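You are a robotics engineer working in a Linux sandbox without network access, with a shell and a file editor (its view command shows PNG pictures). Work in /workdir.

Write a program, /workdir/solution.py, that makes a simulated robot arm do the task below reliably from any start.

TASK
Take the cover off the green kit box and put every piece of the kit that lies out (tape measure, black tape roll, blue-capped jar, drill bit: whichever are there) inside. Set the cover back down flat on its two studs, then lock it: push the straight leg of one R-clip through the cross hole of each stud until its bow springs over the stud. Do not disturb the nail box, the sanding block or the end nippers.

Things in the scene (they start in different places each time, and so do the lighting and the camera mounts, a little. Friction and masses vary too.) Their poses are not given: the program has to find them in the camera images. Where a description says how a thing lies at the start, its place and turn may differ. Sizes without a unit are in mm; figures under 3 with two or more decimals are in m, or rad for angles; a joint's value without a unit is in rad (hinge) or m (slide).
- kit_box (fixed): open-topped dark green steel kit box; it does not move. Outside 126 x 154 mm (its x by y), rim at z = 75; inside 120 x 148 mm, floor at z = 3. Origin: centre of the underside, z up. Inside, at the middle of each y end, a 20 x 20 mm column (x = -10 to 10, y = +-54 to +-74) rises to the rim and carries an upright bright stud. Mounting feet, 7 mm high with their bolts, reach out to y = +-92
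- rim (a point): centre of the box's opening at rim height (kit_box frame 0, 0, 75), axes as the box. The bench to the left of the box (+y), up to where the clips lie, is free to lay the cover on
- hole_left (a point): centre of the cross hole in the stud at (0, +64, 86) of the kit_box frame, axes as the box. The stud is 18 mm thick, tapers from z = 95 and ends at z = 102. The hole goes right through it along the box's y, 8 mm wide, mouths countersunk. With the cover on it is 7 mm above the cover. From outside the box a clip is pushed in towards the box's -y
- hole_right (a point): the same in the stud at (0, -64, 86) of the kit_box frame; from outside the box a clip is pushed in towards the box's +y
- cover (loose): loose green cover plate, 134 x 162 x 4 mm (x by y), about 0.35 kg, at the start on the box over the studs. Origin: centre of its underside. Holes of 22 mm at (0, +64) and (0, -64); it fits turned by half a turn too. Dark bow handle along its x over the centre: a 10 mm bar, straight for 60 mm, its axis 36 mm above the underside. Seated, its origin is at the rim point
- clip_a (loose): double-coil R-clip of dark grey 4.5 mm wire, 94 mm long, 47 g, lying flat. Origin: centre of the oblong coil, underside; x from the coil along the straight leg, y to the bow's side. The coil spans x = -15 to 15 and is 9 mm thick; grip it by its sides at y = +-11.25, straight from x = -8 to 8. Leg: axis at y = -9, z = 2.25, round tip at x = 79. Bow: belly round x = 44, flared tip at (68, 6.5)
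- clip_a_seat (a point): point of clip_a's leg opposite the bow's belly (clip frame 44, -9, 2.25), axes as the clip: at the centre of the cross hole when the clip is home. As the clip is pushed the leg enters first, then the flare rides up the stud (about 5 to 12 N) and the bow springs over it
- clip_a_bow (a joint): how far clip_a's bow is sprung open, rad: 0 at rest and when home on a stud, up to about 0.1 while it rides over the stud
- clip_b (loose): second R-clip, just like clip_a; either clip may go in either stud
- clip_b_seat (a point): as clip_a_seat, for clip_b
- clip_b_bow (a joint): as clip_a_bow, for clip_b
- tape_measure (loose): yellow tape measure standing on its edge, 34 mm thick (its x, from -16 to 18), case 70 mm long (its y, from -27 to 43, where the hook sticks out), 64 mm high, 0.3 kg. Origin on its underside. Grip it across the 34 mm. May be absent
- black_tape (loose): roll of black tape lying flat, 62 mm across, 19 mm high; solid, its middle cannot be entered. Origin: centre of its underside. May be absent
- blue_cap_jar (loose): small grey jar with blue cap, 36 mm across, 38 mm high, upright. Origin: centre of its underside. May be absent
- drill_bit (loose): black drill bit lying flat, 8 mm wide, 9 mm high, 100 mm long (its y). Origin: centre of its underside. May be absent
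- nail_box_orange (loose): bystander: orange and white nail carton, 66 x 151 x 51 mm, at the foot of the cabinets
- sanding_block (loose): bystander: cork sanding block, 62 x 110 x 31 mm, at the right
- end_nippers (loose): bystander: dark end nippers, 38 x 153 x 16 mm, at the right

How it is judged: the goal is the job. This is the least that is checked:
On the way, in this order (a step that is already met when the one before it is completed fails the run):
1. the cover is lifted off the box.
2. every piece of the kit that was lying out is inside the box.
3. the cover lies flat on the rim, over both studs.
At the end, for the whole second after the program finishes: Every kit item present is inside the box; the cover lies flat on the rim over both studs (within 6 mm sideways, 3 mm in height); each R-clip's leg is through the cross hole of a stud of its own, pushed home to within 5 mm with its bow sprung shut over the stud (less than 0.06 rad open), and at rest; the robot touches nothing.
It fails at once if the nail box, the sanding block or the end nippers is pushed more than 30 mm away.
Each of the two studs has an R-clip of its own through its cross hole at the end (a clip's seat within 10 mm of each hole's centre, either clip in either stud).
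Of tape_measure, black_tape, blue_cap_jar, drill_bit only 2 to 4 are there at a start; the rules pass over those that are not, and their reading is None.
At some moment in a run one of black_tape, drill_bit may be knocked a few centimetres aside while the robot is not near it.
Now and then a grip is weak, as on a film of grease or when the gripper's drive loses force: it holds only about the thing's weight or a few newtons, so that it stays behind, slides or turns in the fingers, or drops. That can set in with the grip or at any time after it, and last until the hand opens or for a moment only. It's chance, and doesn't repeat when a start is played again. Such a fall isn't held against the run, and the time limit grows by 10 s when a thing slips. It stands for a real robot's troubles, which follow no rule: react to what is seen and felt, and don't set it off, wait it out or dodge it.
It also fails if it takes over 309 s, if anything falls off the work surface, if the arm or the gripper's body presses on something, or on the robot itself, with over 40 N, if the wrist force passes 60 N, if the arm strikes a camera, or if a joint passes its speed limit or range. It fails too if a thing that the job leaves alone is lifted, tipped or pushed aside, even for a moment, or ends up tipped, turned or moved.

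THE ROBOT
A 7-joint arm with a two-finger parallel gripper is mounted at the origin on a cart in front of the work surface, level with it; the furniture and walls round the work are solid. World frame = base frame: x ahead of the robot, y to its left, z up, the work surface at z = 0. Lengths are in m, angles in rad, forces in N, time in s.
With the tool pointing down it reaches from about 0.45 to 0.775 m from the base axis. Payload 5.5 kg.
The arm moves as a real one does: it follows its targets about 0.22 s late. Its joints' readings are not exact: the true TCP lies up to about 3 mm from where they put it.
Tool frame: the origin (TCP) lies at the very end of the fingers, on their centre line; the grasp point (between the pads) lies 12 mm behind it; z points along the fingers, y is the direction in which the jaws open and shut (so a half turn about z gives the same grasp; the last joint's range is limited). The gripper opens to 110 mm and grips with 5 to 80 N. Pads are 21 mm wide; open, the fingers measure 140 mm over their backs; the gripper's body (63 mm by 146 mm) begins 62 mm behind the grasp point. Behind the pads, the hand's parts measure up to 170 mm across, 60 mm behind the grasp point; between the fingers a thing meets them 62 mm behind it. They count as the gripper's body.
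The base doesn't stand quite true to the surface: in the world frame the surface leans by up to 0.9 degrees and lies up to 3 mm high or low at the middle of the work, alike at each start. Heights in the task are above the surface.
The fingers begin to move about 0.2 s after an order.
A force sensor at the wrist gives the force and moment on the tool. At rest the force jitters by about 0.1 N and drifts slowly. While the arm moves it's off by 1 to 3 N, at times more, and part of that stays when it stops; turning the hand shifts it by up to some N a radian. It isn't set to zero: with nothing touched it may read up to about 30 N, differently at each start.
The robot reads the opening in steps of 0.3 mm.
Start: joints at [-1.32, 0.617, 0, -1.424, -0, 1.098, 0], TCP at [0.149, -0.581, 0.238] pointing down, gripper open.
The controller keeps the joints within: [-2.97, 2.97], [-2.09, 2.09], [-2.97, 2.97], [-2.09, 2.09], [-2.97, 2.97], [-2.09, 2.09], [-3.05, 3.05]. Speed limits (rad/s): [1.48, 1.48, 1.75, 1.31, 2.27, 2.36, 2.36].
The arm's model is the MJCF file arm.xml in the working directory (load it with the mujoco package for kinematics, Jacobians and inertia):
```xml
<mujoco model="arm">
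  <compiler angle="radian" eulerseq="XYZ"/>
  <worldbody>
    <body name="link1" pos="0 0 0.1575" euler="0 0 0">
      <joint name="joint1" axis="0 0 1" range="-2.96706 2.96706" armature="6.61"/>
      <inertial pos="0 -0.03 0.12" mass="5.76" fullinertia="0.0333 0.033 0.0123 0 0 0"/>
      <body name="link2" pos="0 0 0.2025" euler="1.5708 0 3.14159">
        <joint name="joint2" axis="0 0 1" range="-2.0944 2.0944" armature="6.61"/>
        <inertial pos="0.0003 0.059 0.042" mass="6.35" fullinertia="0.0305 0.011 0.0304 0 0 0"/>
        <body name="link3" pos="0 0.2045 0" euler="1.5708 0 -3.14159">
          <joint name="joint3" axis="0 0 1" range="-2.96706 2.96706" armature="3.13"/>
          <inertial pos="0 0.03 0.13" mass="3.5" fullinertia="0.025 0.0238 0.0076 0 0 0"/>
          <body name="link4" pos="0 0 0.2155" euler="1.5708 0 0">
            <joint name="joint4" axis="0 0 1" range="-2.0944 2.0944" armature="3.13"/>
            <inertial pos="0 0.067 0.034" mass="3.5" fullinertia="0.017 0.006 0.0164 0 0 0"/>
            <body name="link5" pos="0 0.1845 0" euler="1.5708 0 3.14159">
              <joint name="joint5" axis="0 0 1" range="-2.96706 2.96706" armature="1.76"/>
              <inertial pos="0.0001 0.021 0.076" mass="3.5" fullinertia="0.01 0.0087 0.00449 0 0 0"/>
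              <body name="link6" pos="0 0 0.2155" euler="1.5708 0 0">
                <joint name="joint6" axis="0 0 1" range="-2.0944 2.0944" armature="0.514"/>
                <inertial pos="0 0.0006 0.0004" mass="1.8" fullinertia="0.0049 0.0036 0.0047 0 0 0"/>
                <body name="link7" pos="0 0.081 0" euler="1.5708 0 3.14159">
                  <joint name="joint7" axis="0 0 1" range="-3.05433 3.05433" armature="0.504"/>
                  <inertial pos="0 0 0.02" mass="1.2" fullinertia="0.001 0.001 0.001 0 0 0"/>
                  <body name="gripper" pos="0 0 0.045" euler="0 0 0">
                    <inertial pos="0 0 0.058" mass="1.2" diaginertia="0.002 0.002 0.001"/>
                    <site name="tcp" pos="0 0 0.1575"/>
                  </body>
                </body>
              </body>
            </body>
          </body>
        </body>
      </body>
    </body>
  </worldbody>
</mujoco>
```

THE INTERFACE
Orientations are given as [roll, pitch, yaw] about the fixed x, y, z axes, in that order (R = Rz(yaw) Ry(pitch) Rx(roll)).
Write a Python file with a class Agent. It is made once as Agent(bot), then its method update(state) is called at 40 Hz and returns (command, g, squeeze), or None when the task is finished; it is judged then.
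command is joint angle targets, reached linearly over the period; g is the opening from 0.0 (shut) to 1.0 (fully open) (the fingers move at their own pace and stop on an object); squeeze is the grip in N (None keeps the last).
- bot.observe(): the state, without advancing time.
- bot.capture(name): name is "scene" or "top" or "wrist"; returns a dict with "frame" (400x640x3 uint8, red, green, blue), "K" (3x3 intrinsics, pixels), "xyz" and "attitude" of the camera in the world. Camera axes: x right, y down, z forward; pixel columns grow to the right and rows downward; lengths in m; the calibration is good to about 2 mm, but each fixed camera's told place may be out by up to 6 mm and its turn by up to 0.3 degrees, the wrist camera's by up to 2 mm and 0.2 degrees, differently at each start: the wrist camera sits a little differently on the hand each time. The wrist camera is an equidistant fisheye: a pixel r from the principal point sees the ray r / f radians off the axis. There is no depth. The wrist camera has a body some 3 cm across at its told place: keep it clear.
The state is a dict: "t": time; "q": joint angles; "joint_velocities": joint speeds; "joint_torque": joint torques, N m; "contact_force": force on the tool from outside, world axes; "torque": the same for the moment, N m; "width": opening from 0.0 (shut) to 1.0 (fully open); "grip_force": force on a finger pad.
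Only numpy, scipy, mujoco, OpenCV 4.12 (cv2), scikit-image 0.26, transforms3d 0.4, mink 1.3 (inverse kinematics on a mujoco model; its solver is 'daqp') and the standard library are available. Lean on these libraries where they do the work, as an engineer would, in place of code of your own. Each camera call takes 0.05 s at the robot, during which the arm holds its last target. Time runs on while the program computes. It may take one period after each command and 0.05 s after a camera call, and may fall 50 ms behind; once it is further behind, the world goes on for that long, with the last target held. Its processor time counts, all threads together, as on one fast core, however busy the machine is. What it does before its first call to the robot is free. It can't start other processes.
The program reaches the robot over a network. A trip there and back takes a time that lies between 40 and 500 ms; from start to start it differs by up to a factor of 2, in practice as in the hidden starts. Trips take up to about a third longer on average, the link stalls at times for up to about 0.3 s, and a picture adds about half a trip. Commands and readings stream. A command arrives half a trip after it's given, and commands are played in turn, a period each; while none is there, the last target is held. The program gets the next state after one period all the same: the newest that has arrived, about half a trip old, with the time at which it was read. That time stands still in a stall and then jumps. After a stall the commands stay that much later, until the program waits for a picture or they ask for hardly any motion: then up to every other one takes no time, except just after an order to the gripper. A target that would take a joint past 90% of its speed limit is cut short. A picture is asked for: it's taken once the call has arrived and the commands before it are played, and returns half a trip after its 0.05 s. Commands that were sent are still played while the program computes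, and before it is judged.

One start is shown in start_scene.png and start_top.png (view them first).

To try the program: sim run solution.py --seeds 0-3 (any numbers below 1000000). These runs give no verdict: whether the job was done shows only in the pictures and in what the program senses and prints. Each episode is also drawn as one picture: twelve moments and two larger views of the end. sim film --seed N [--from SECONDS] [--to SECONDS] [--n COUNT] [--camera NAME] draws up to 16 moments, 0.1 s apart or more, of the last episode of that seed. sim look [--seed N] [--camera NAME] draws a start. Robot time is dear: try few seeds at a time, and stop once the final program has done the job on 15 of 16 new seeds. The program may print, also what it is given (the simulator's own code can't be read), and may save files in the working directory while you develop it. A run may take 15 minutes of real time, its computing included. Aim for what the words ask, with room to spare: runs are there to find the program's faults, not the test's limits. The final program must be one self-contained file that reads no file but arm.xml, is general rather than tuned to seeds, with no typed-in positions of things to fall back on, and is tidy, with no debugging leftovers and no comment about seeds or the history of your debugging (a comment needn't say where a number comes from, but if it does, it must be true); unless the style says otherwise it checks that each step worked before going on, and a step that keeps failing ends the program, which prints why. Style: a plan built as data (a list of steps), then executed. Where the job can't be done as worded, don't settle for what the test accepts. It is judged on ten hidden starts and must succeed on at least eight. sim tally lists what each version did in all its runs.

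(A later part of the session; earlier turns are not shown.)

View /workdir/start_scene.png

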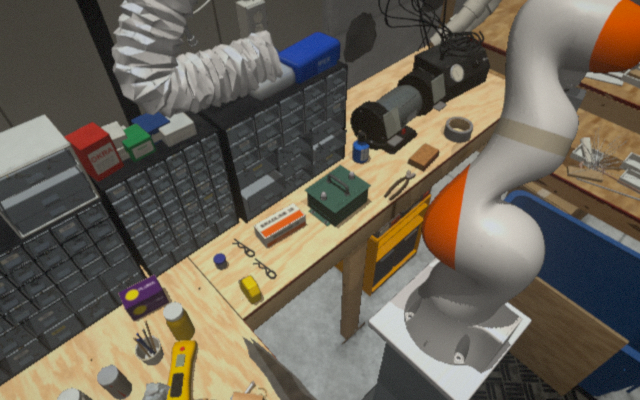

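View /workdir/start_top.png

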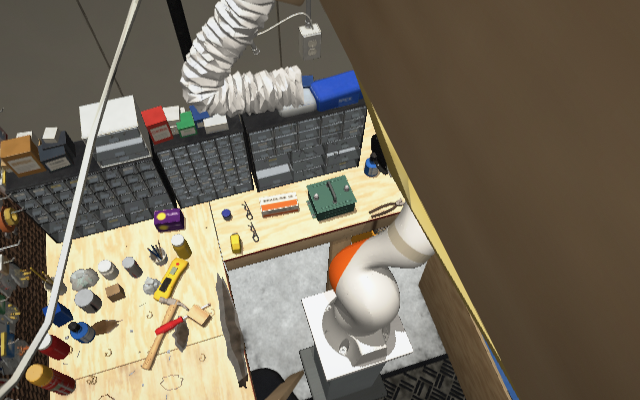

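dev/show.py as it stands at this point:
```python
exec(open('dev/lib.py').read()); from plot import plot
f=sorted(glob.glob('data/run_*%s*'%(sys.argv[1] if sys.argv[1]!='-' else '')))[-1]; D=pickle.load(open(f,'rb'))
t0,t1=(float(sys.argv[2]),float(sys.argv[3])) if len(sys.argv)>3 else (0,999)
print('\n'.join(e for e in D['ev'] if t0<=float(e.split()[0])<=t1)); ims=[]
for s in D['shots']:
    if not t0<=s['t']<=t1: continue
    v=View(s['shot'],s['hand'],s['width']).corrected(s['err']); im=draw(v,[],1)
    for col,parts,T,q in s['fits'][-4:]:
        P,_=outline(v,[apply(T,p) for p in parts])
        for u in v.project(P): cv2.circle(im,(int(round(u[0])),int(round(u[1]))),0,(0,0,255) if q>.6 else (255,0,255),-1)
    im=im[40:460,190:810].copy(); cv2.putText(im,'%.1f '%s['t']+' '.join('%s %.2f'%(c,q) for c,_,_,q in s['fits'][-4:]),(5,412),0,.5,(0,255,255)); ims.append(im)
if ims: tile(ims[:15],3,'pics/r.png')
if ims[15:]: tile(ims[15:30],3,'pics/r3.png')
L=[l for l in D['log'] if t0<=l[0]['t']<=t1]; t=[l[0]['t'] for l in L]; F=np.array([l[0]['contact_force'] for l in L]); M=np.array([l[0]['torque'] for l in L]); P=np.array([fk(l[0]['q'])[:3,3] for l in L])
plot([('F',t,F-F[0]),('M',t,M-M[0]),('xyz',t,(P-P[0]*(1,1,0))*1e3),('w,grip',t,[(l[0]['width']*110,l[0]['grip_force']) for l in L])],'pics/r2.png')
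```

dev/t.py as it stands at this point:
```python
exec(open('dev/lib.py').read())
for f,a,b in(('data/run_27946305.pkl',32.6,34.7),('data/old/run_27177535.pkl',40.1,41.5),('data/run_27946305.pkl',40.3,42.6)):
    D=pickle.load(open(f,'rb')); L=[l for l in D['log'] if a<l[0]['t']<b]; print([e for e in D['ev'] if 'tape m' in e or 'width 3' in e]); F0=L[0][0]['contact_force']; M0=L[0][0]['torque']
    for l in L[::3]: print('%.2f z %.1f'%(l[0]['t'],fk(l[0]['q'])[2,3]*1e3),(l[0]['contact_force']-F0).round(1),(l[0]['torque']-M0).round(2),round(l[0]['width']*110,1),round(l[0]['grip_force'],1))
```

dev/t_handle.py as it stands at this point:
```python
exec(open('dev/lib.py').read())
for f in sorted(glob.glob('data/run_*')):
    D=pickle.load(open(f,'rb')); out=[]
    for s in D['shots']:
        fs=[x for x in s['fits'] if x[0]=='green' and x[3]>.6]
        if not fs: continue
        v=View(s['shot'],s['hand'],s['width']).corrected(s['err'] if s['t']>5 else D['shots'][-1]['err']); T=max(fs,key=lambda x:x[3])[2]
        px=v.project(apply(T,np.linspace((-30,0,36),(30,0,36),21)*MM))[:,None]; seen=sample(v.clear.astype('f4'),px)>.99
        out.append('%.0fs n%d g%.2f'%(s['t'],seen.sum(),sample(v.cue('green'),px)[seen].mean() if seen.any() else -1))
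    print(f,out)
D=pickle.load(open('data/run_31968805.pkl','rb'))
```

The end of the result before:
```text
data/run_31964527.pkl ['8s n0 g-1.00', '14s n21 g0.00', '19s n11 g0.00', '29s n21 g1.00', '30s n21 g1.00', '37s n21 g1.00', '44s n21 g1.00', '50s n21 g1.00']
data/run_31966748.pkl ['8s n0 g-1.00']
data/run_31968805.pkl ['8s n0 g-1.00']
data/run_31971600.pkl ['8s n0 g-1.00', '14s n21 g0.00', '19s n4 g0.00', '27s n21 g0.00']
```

```bash
cd /workdir && (sim run dev/test_fall.py --seeds 4 > data/o_fall.txt 2>&1 &  sim run dev/test_items.py --seeds 1 > data/o_items.txt 2>&1 & sim run dev/sol_dev.py --seeds 2,0 > data/o_full.txt 2>&1; wait); cat data/o_fall.txt data/o_items.txt data/o_full.txt
```

```text
seed 4: ran (151.06 s, 25.95 s of it while the program computed)
  peaks (forces smoothed over 0.04 s; joint_speed as a share of its limit): {'wrist_N': 9.74, 'joint_speed': 0.89}
  printed:
      0.0 s  survey the bench
      lying out: drill bit, jar
      8.3 s  lock the right stud
     25.3 s  INJECT clip drop [  -9. -165.   95.]
     26.1 s    failed: the clip does not lie in the jaws as it should
      while laying it down: the thing has slipped out of the jaws
     52.1 s    failed: clip b had to be laid aside for a better grip
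      the clip is 0.5 mm from home
     84.3 s  lock the left stud
    102.0 s  INJECT clip drop [  9. 165.  90.]
    103.1 s    failed: the thing has slipped out of the jaws
    120.1 s    failed: clip a is not seen
    130.7 s    failed: clip a is not seen
    138.5 s    failed: clip a is not seen
    148.6 s    failed: clip a is not seen
    148.6 s  stopped: could not lock the left stud
    TAG 32631235 mount [-0.9  0.3  1.5] yaw -0.7 rp [0. 0.] box [482.8 -57.5  -0.3] yaw -18.7 rp [0. 0.]
seed 4 drawn, picture: /workdir/pics/film_32_4.png
1 run
seed 1: ran (150.73 s, 9.75 s of it while the program computed)
  peaks (forces smoothed over 0.04 s; joint_speed as a share of its limit): {'wrist_N': 6.17, 'joint_speed': 0.66}
  printed:
      0.0 s  survey the bench
      lying out: drill bit, jar, tape measure, tape roll
      8.1 s  take the cover off
     27.4 s  pack the tape measure
     35.0 s  INJECT tape m drop [-73. 194. 154.]
     35.9 s    failed: the thing has slipped out of the jaws
     38.9 s    failed: there is no room to grip tape measure
     38.9 s  pack the tape roll
     50.9 s  INJECT tape roll drop [-11.  39. 134.]
     51.9 s    failed: the thing has slipped out of the jaws
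      the tape roll has fallen into the box
     65.2 s  pack the drill bit
     80.8 s  INJECT drill drop [-16. 124. 124.]
     81.7 s    failed: the thing has slipped out of the jaws
    111.2 s  pack the jar
    121.8 s  INJECT jar drop [ -2. 297. 144.]
    122.8 s    failed: the thing has slipped out of the jaws
    144.0 s  pack the tape measure
    145.8 s    failed: there is no room to grip tape measure
    146.8 s    failed: there is no room to grip tape measure
    147.5 s    failed: there is no room to grip tape measure
    148.2 s    failed: there is no room to grip tape measure
    148.8 s    failed: there is no room to grip tape measure
    148.8 s  stopped: could not pack the tape measure
    TAG 32629900 mount [ 0.2 -1.1 -0.6] yaw -0.7 rp [0. 0.] box [531.7 -38.5  -1. ] yaw 0.3 rp [0. 0.]
seed 1 drawn, picture: /workdir/pics/film_33_1.png
1 run
seed 2: ran (282.74 s, 12.34 s of it while the program computed)
  peaks (forces smoothed over 0.04 s; joint_speed as a share of its limit): {'wrist_N': 20.92, 'joint_speed': 0.9}
  printed:
      0.0 s  survey the bench
      lying out: drill bit, jar, tape measure
      8.2 s  take the cover off
     26.9 s  pack the tape measure
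     44.1 s  pack the tape roll
     44.1 s  pack the drill bit
     65.1 s  pack the jar
     80.9 s  pack what is left
     84.1 s  put the cover on
     99.5 s  lock the right stud
      the clip is 0.2 mm from home
    133.3 s  lock the left stud
    162.0 s    failed: the clip does not lie in the jaws as it should
    196.8 s    failed: the clip does not lie in the jaws as it should
    230.5 s    failed: the clip does not lie in the jaws as it should
    245.7 s    failed: the thing has slipped out of the jaws
    273.5 s    failed: the clip does not lie in the jaws as it should
    281.1 s  stopped: could not lock the left stud
    TAG 32630136 mount [0.9 0.4 0.1] yaw -0.5 rp [0. 0.] box [490.1 -51.8  -0.3] yaw -18.6 rp [0. 0.]
seed 0: ran (213.69 s, 7.72 s of it while the program computed)
  peaks (forces smoothed over 0.04 s; joint_speed as a share of its limit): {'wrist_N': 18.53, 'joint_speed': 0.67}
  printed:
      0.0 s  survey the bench
      lying out: drill bit, jar, tape measure, tape roll
      8.0 s  take the cover off
     26.6 s  pack the tape measure
     34.6 s    failed: the thing has slipped out of the jaws
     50.7 s  pack the tape roll
     67.6 s  pack the drill bit
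     90.4 s  pack the jar
    107.2 s  pack what is left
    107.2 s  put the cover on
    122.6 s  lock the right stud
      the clip is 1.1 mm from home
    155.7 s  lock the left stud
      the clip is 0.6 mm from home
    209.2 s  withdraw
    212.2 s  done: the kit is packed and locked
    TAG 32630480 mount [ 0.5  0.8 -0.7] yaw -0.6 rp [0. 0.] box [497.3 -90.7  -0.5] yaw -13.5 rp [0. 0.]
seed 0 drawn, picture: /workdir/pics/film_31_0.png
seed 2 drawn, picture: /workdir/pics/film_31_2.png
2 run
```

```bash
cd /workdir && python dev/show.py 32631235 95 150; cp pics/r.png pics/a.png;  python dev/show.py 32629900 30 45; cp pics/r.png pics/b.png; python dev/show.py 32630136 133 200
```

View /workdir/pics/r.png

View /workdir/pics/a.png

View /workdir/pics/b.png

```text
95.6   at z 0.5 width 22.3 bench [-0.4 -6.6  1.7]
96.6 in hand [ 0.3  0.1 -0.7] yaw -0.6 rp [0. 0.]
102.0 in hand [ 0.4  0.  -0.7] yaw -0.5 rp [0. 0.]
103.1 release clip a [  8.3 155.2  82. ] yaw -90.0 rp [0. 0.]
33.0   at z 30.2 width 34.4 bench [-0.5 -7.7  1.2]
35.9 release tape measure [-24.1 -18.2 124. ] yaw 0.4 rp [0. 0.]
43.5 pick tape roll cost 0.5 [434.4 433.6  10.3] yaw 30.0 rp [0. 0.] open 79
136.8 pick clip b cost 0.1 [522.3 275.8   0. ] yaw -12.1 rp [0. 0.] open 40
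142.9   at z 0.4 width 22.3 bench [-0.2 -6.9 -0.4]
143.9 in hand [ 0.  -0.  -0.7] yaw 0.5 rp [0. 0.]
147.8 in hand [ 0.1  0.  -0.7] yaw 0.4 rp [ 0. -0.]
152.5 touch -1.00 roll 3
169.2 release clip b [-121.9  239.6    1.4] yaw 18.6 rp [0. 0.]
171.4 pick clip b cost 0.0 [450.7 213.7   0.8] yaw 0.4 rp [-0.  0.] open 40
177.7   at z 0.8 width 22.3 bench [-0.2 -6.8 -0.4]
178.7 in hand [ 0.3  0.  -0.7] yaw 0.4 rp [-0. -0.]
182.6 in hand [ 0.3  0.  -0.7] yaw 0.4 rp [-0. -0.]
187.1 touch -0.53 roll 3
```

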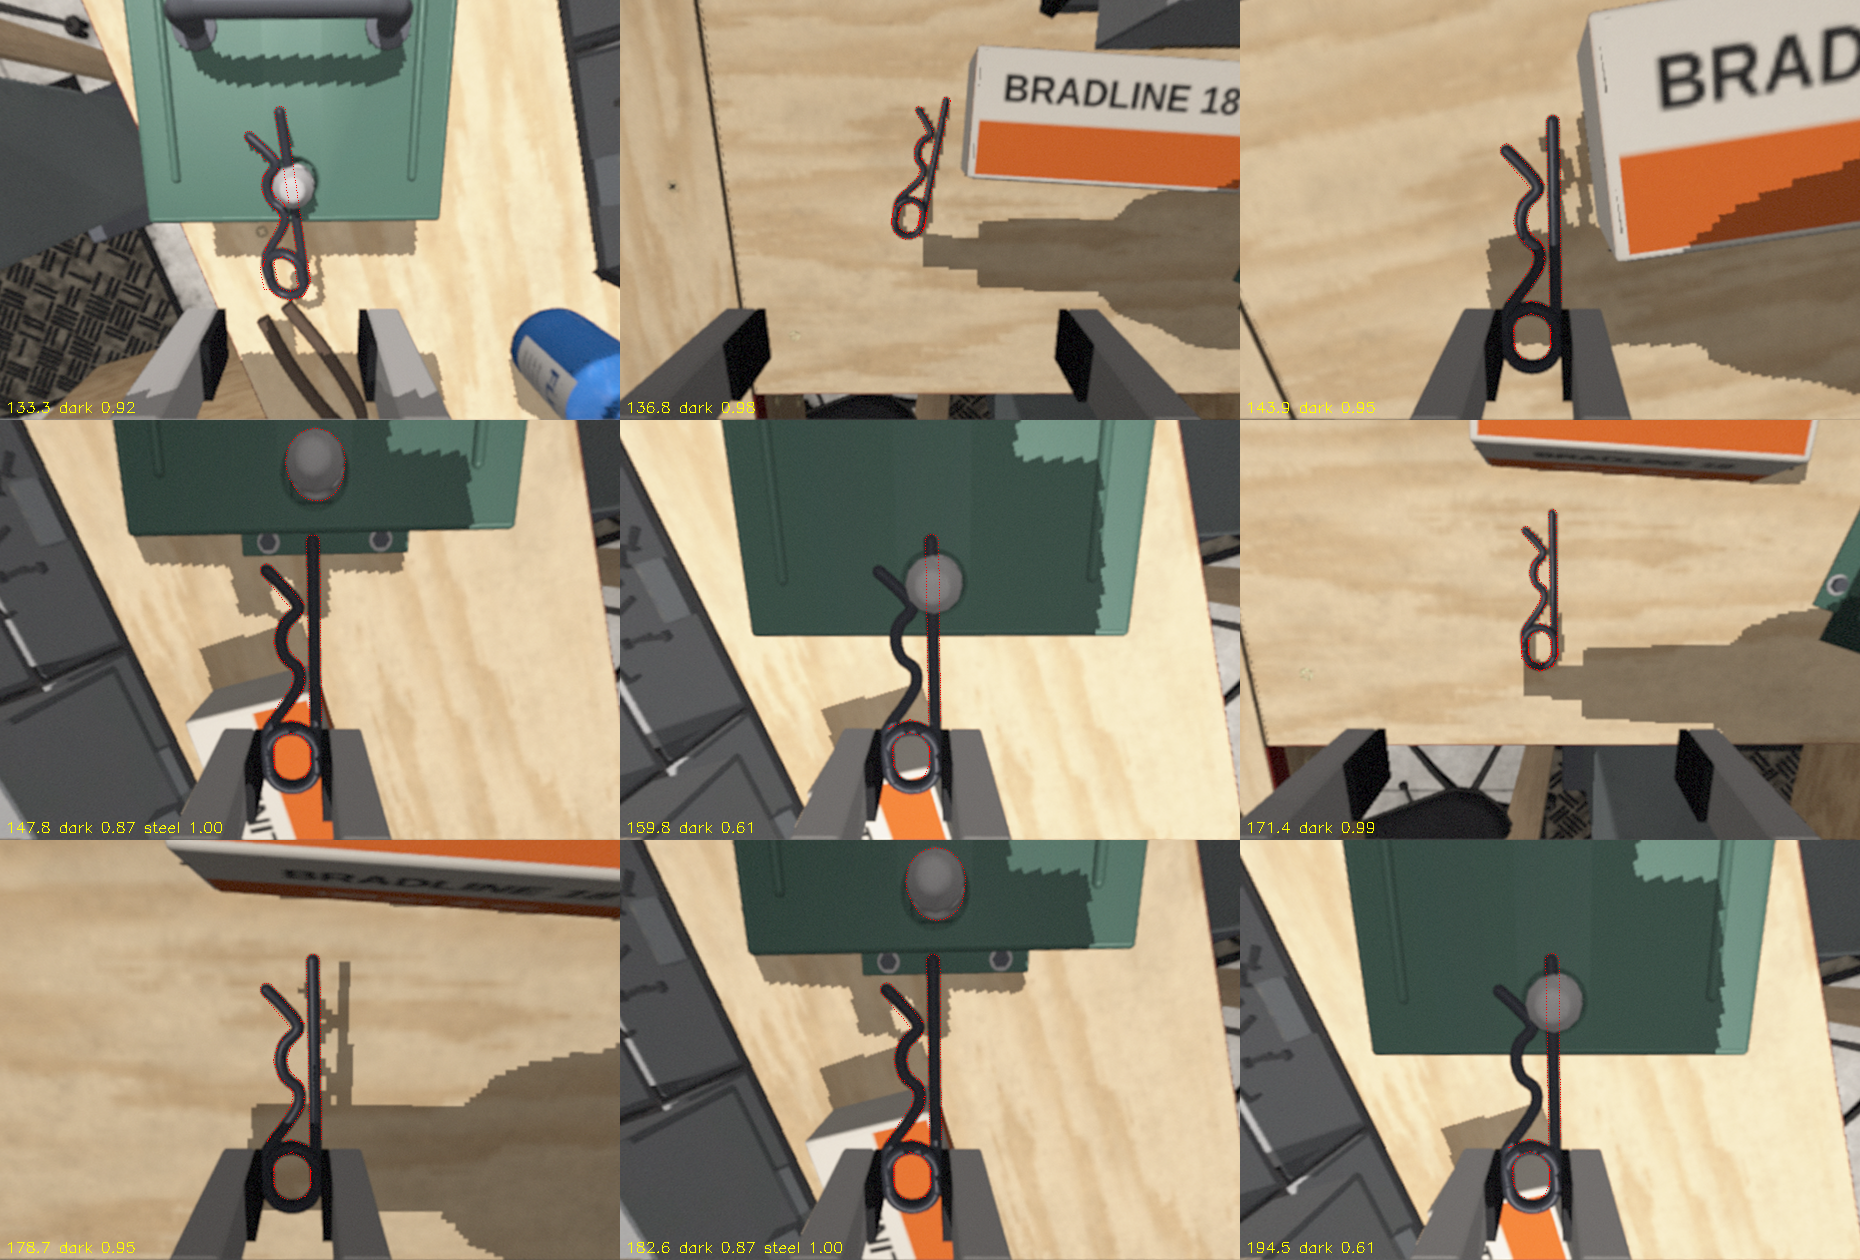

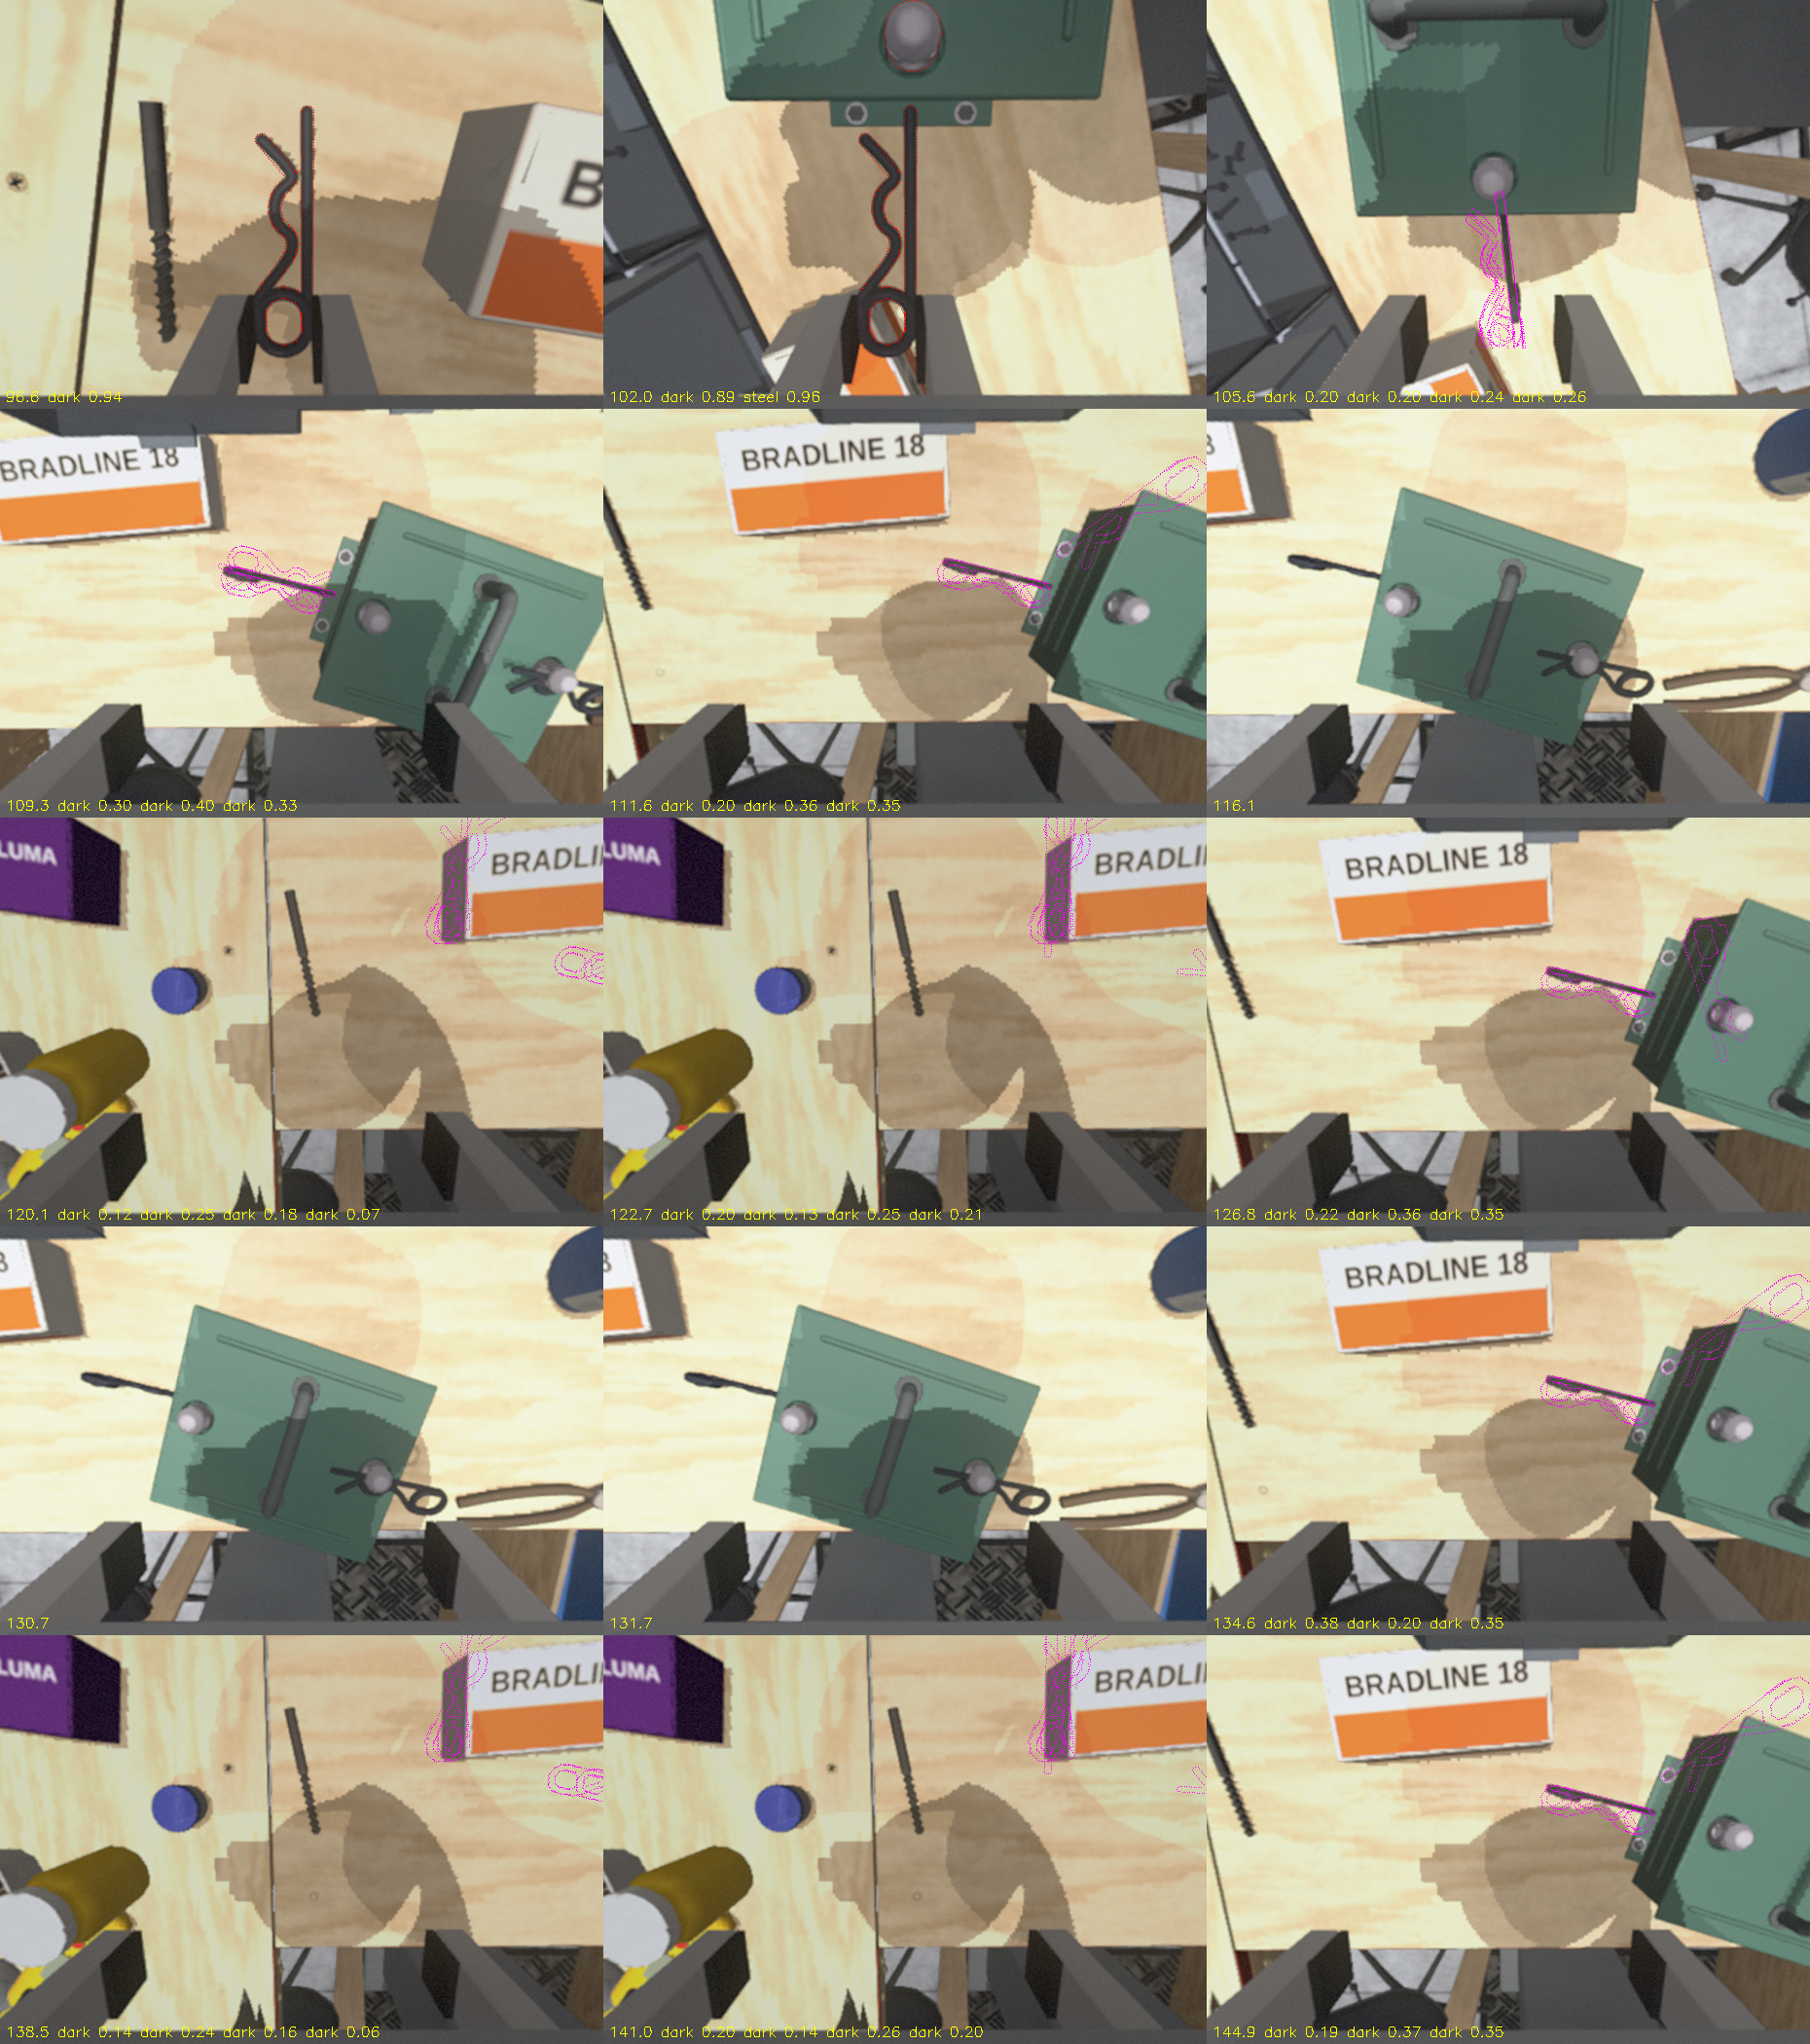

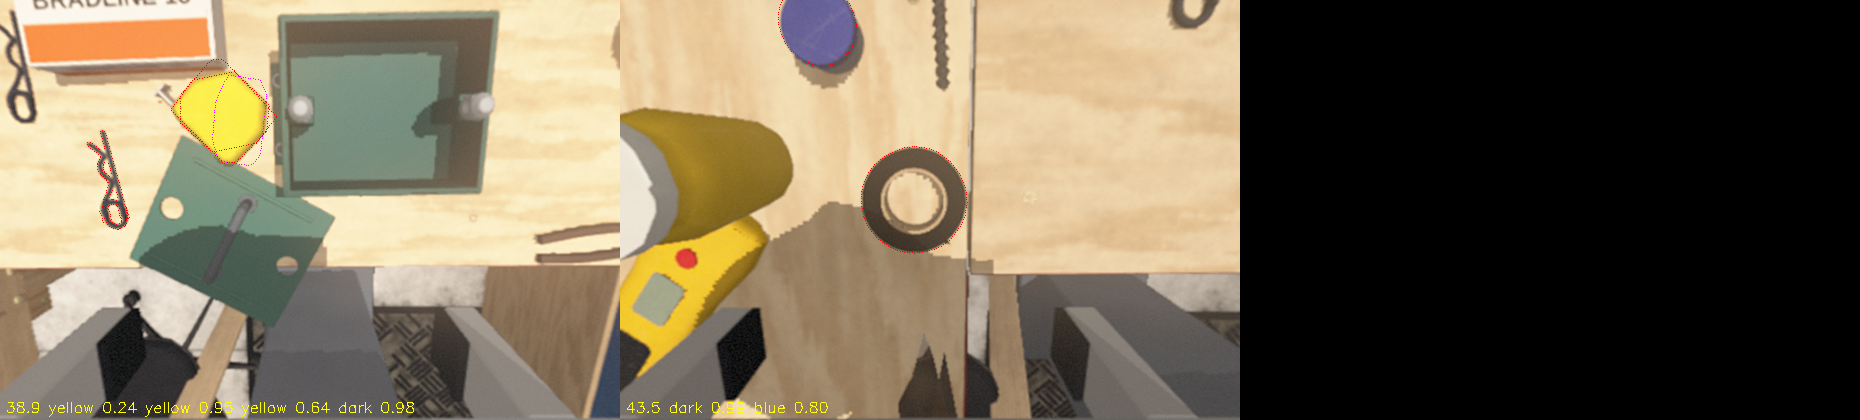

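```bash
cd /workdir && cat > dev/t_speed.py <<'E'
exec(open('dev/lib.py').read())
lim=np.array([1.48,1.48,1.75,1.31,2.27,2.36,2.36])
for f in sorted(glob.glob('data/run_*'))[-int(sys.argv[1]):]:
    D=pickle.load(open(f,'rb')); L=D['log']; t=np.array([l[0]['t'] for l in L]); v=np.abs([l[0]['joint_velocities'] for l in L])/lim
    out=[]; m=v.max(1).copy()
    for k in range(4):
        i=m.argmax(); out.append('%.1fs j%d %.2f %s'%(t[i],v[i].argmax()+1,m[i],(L[i][1][:3,3]*1e3).round())); m[abs(t-t[i])<1.5]=0
    print(f,out)
    print('   dark fits near studs',[ '%.0f:%.2f'%(s['t'],max(x[3] for x in s['fits'] if x[0]=='dark')) for s in D['shots'] if any(x[0]=='dark' for x in s['fits']) and abs(heading(s['hand']))>.9])
E
python dev/t_speed.py 8
```

```text
data/run_31964527.pkl ['2.3s j1 0.45 [ 418. -144.  206.]', '12.5s j1 0.39 [458.  -5. 196.]', '5.1s j1 0.39 [475. 141. 190.]', '28.2s j1 0.38 [470. -60. 200.]']
   dark fits near studs []
data/run_31966748.pkl ['105.7s j7 0.70 [579. 101. 149.]', '52.8s j7 0.69 [455.  63. 139.]', '69.4s j7 0.68 [ 471. -153.  138.]', '91.6s j7 0.60 [505. 172. 127.]']
   dark fits near studs ['27:0.94', '39:0.93', '43:0.90', '71:0.96', '83:0.93', '85:0.83', '89:0.92', '108:0.84', '119:0.72', '122:0.71', '126:0.81']
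data/run_31968805.pkl ['24.1s j7 0.62 [ 426. -102.  139.]', '30.3s j7 0.60 [ 402. -183.  186.]', '11.8s j4 0.53 [425. 247. 108.]', '2.1s j1 0.45 [ 403. -169.  208.]']
   dark fits near studs ['26:0.18']
data/run_31971600.pkl ['138.1s j7 0.78 [535.   3. 132.]', '144.3s j7 0.73 [489. -35. 127.]', '86.2s j7 0.66 [487. -37. 152.]', '21.1s j7 0.51 [414. 101. 141.]']
   dark fits near studs []
data/run_32629900.pkl ['110.0s j7 0.66 [485. -39. 127.]', '142.8s j7 0.66 [488. -36. 127.]', '84.4s j7 0.64 [465.  -4. 219.]', '91.9s j7 0.63 [457. 122.  59.]']
   dark fits near studs []
data/run_32630136.pkl ['58.4s j7 0.89 [535. -22. 128.]', '64.2s j7 0.89 [440. -52. 130.]', '48.8s j5 0.66 [528. 353.  39.]', '43.1s j7 0.61 [443. -51. 129.]']
   dark fits near studs ['115:0.89', '127:0.85', '129:0.79', '133:0.92', '148:0.87', '160:0.61', '183:0.87', '194:0.61', '216:0.87', '228:0.61', '259:0.87', '271:0.60']
data/run_32630480.pkl ['106.1s j7 0.67 [449. -94. 128.]', '210.9s j7 0.67 [482. -42. 184.]', '66.5s j7 0.64 [448. -91. 129.]', '135.6s j7 0.64 [ 443. -131.  138.]']
   dark fits near studs ['138:0.89', '150:0.91', '152:0.80', '156:0.90', '191:0.95', '203:0.94', '205:0.92', '209:0.92']
data/run_32631235.pkl ['47.4s j7 0.89 [501. 116. 141.]', '33.0s j7 0.82 [ 434. -171.  109.]', '64.2s j7 0.70 [ 427. -159.  139.]', '107.9s j7 0.63 [488.  56. 179.]']
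   dark fits near studs ['26:0.16', '66:0.91', '78:0.92', '80:0.84', '84:0.92', '102:0.89', '106:0.29']
```

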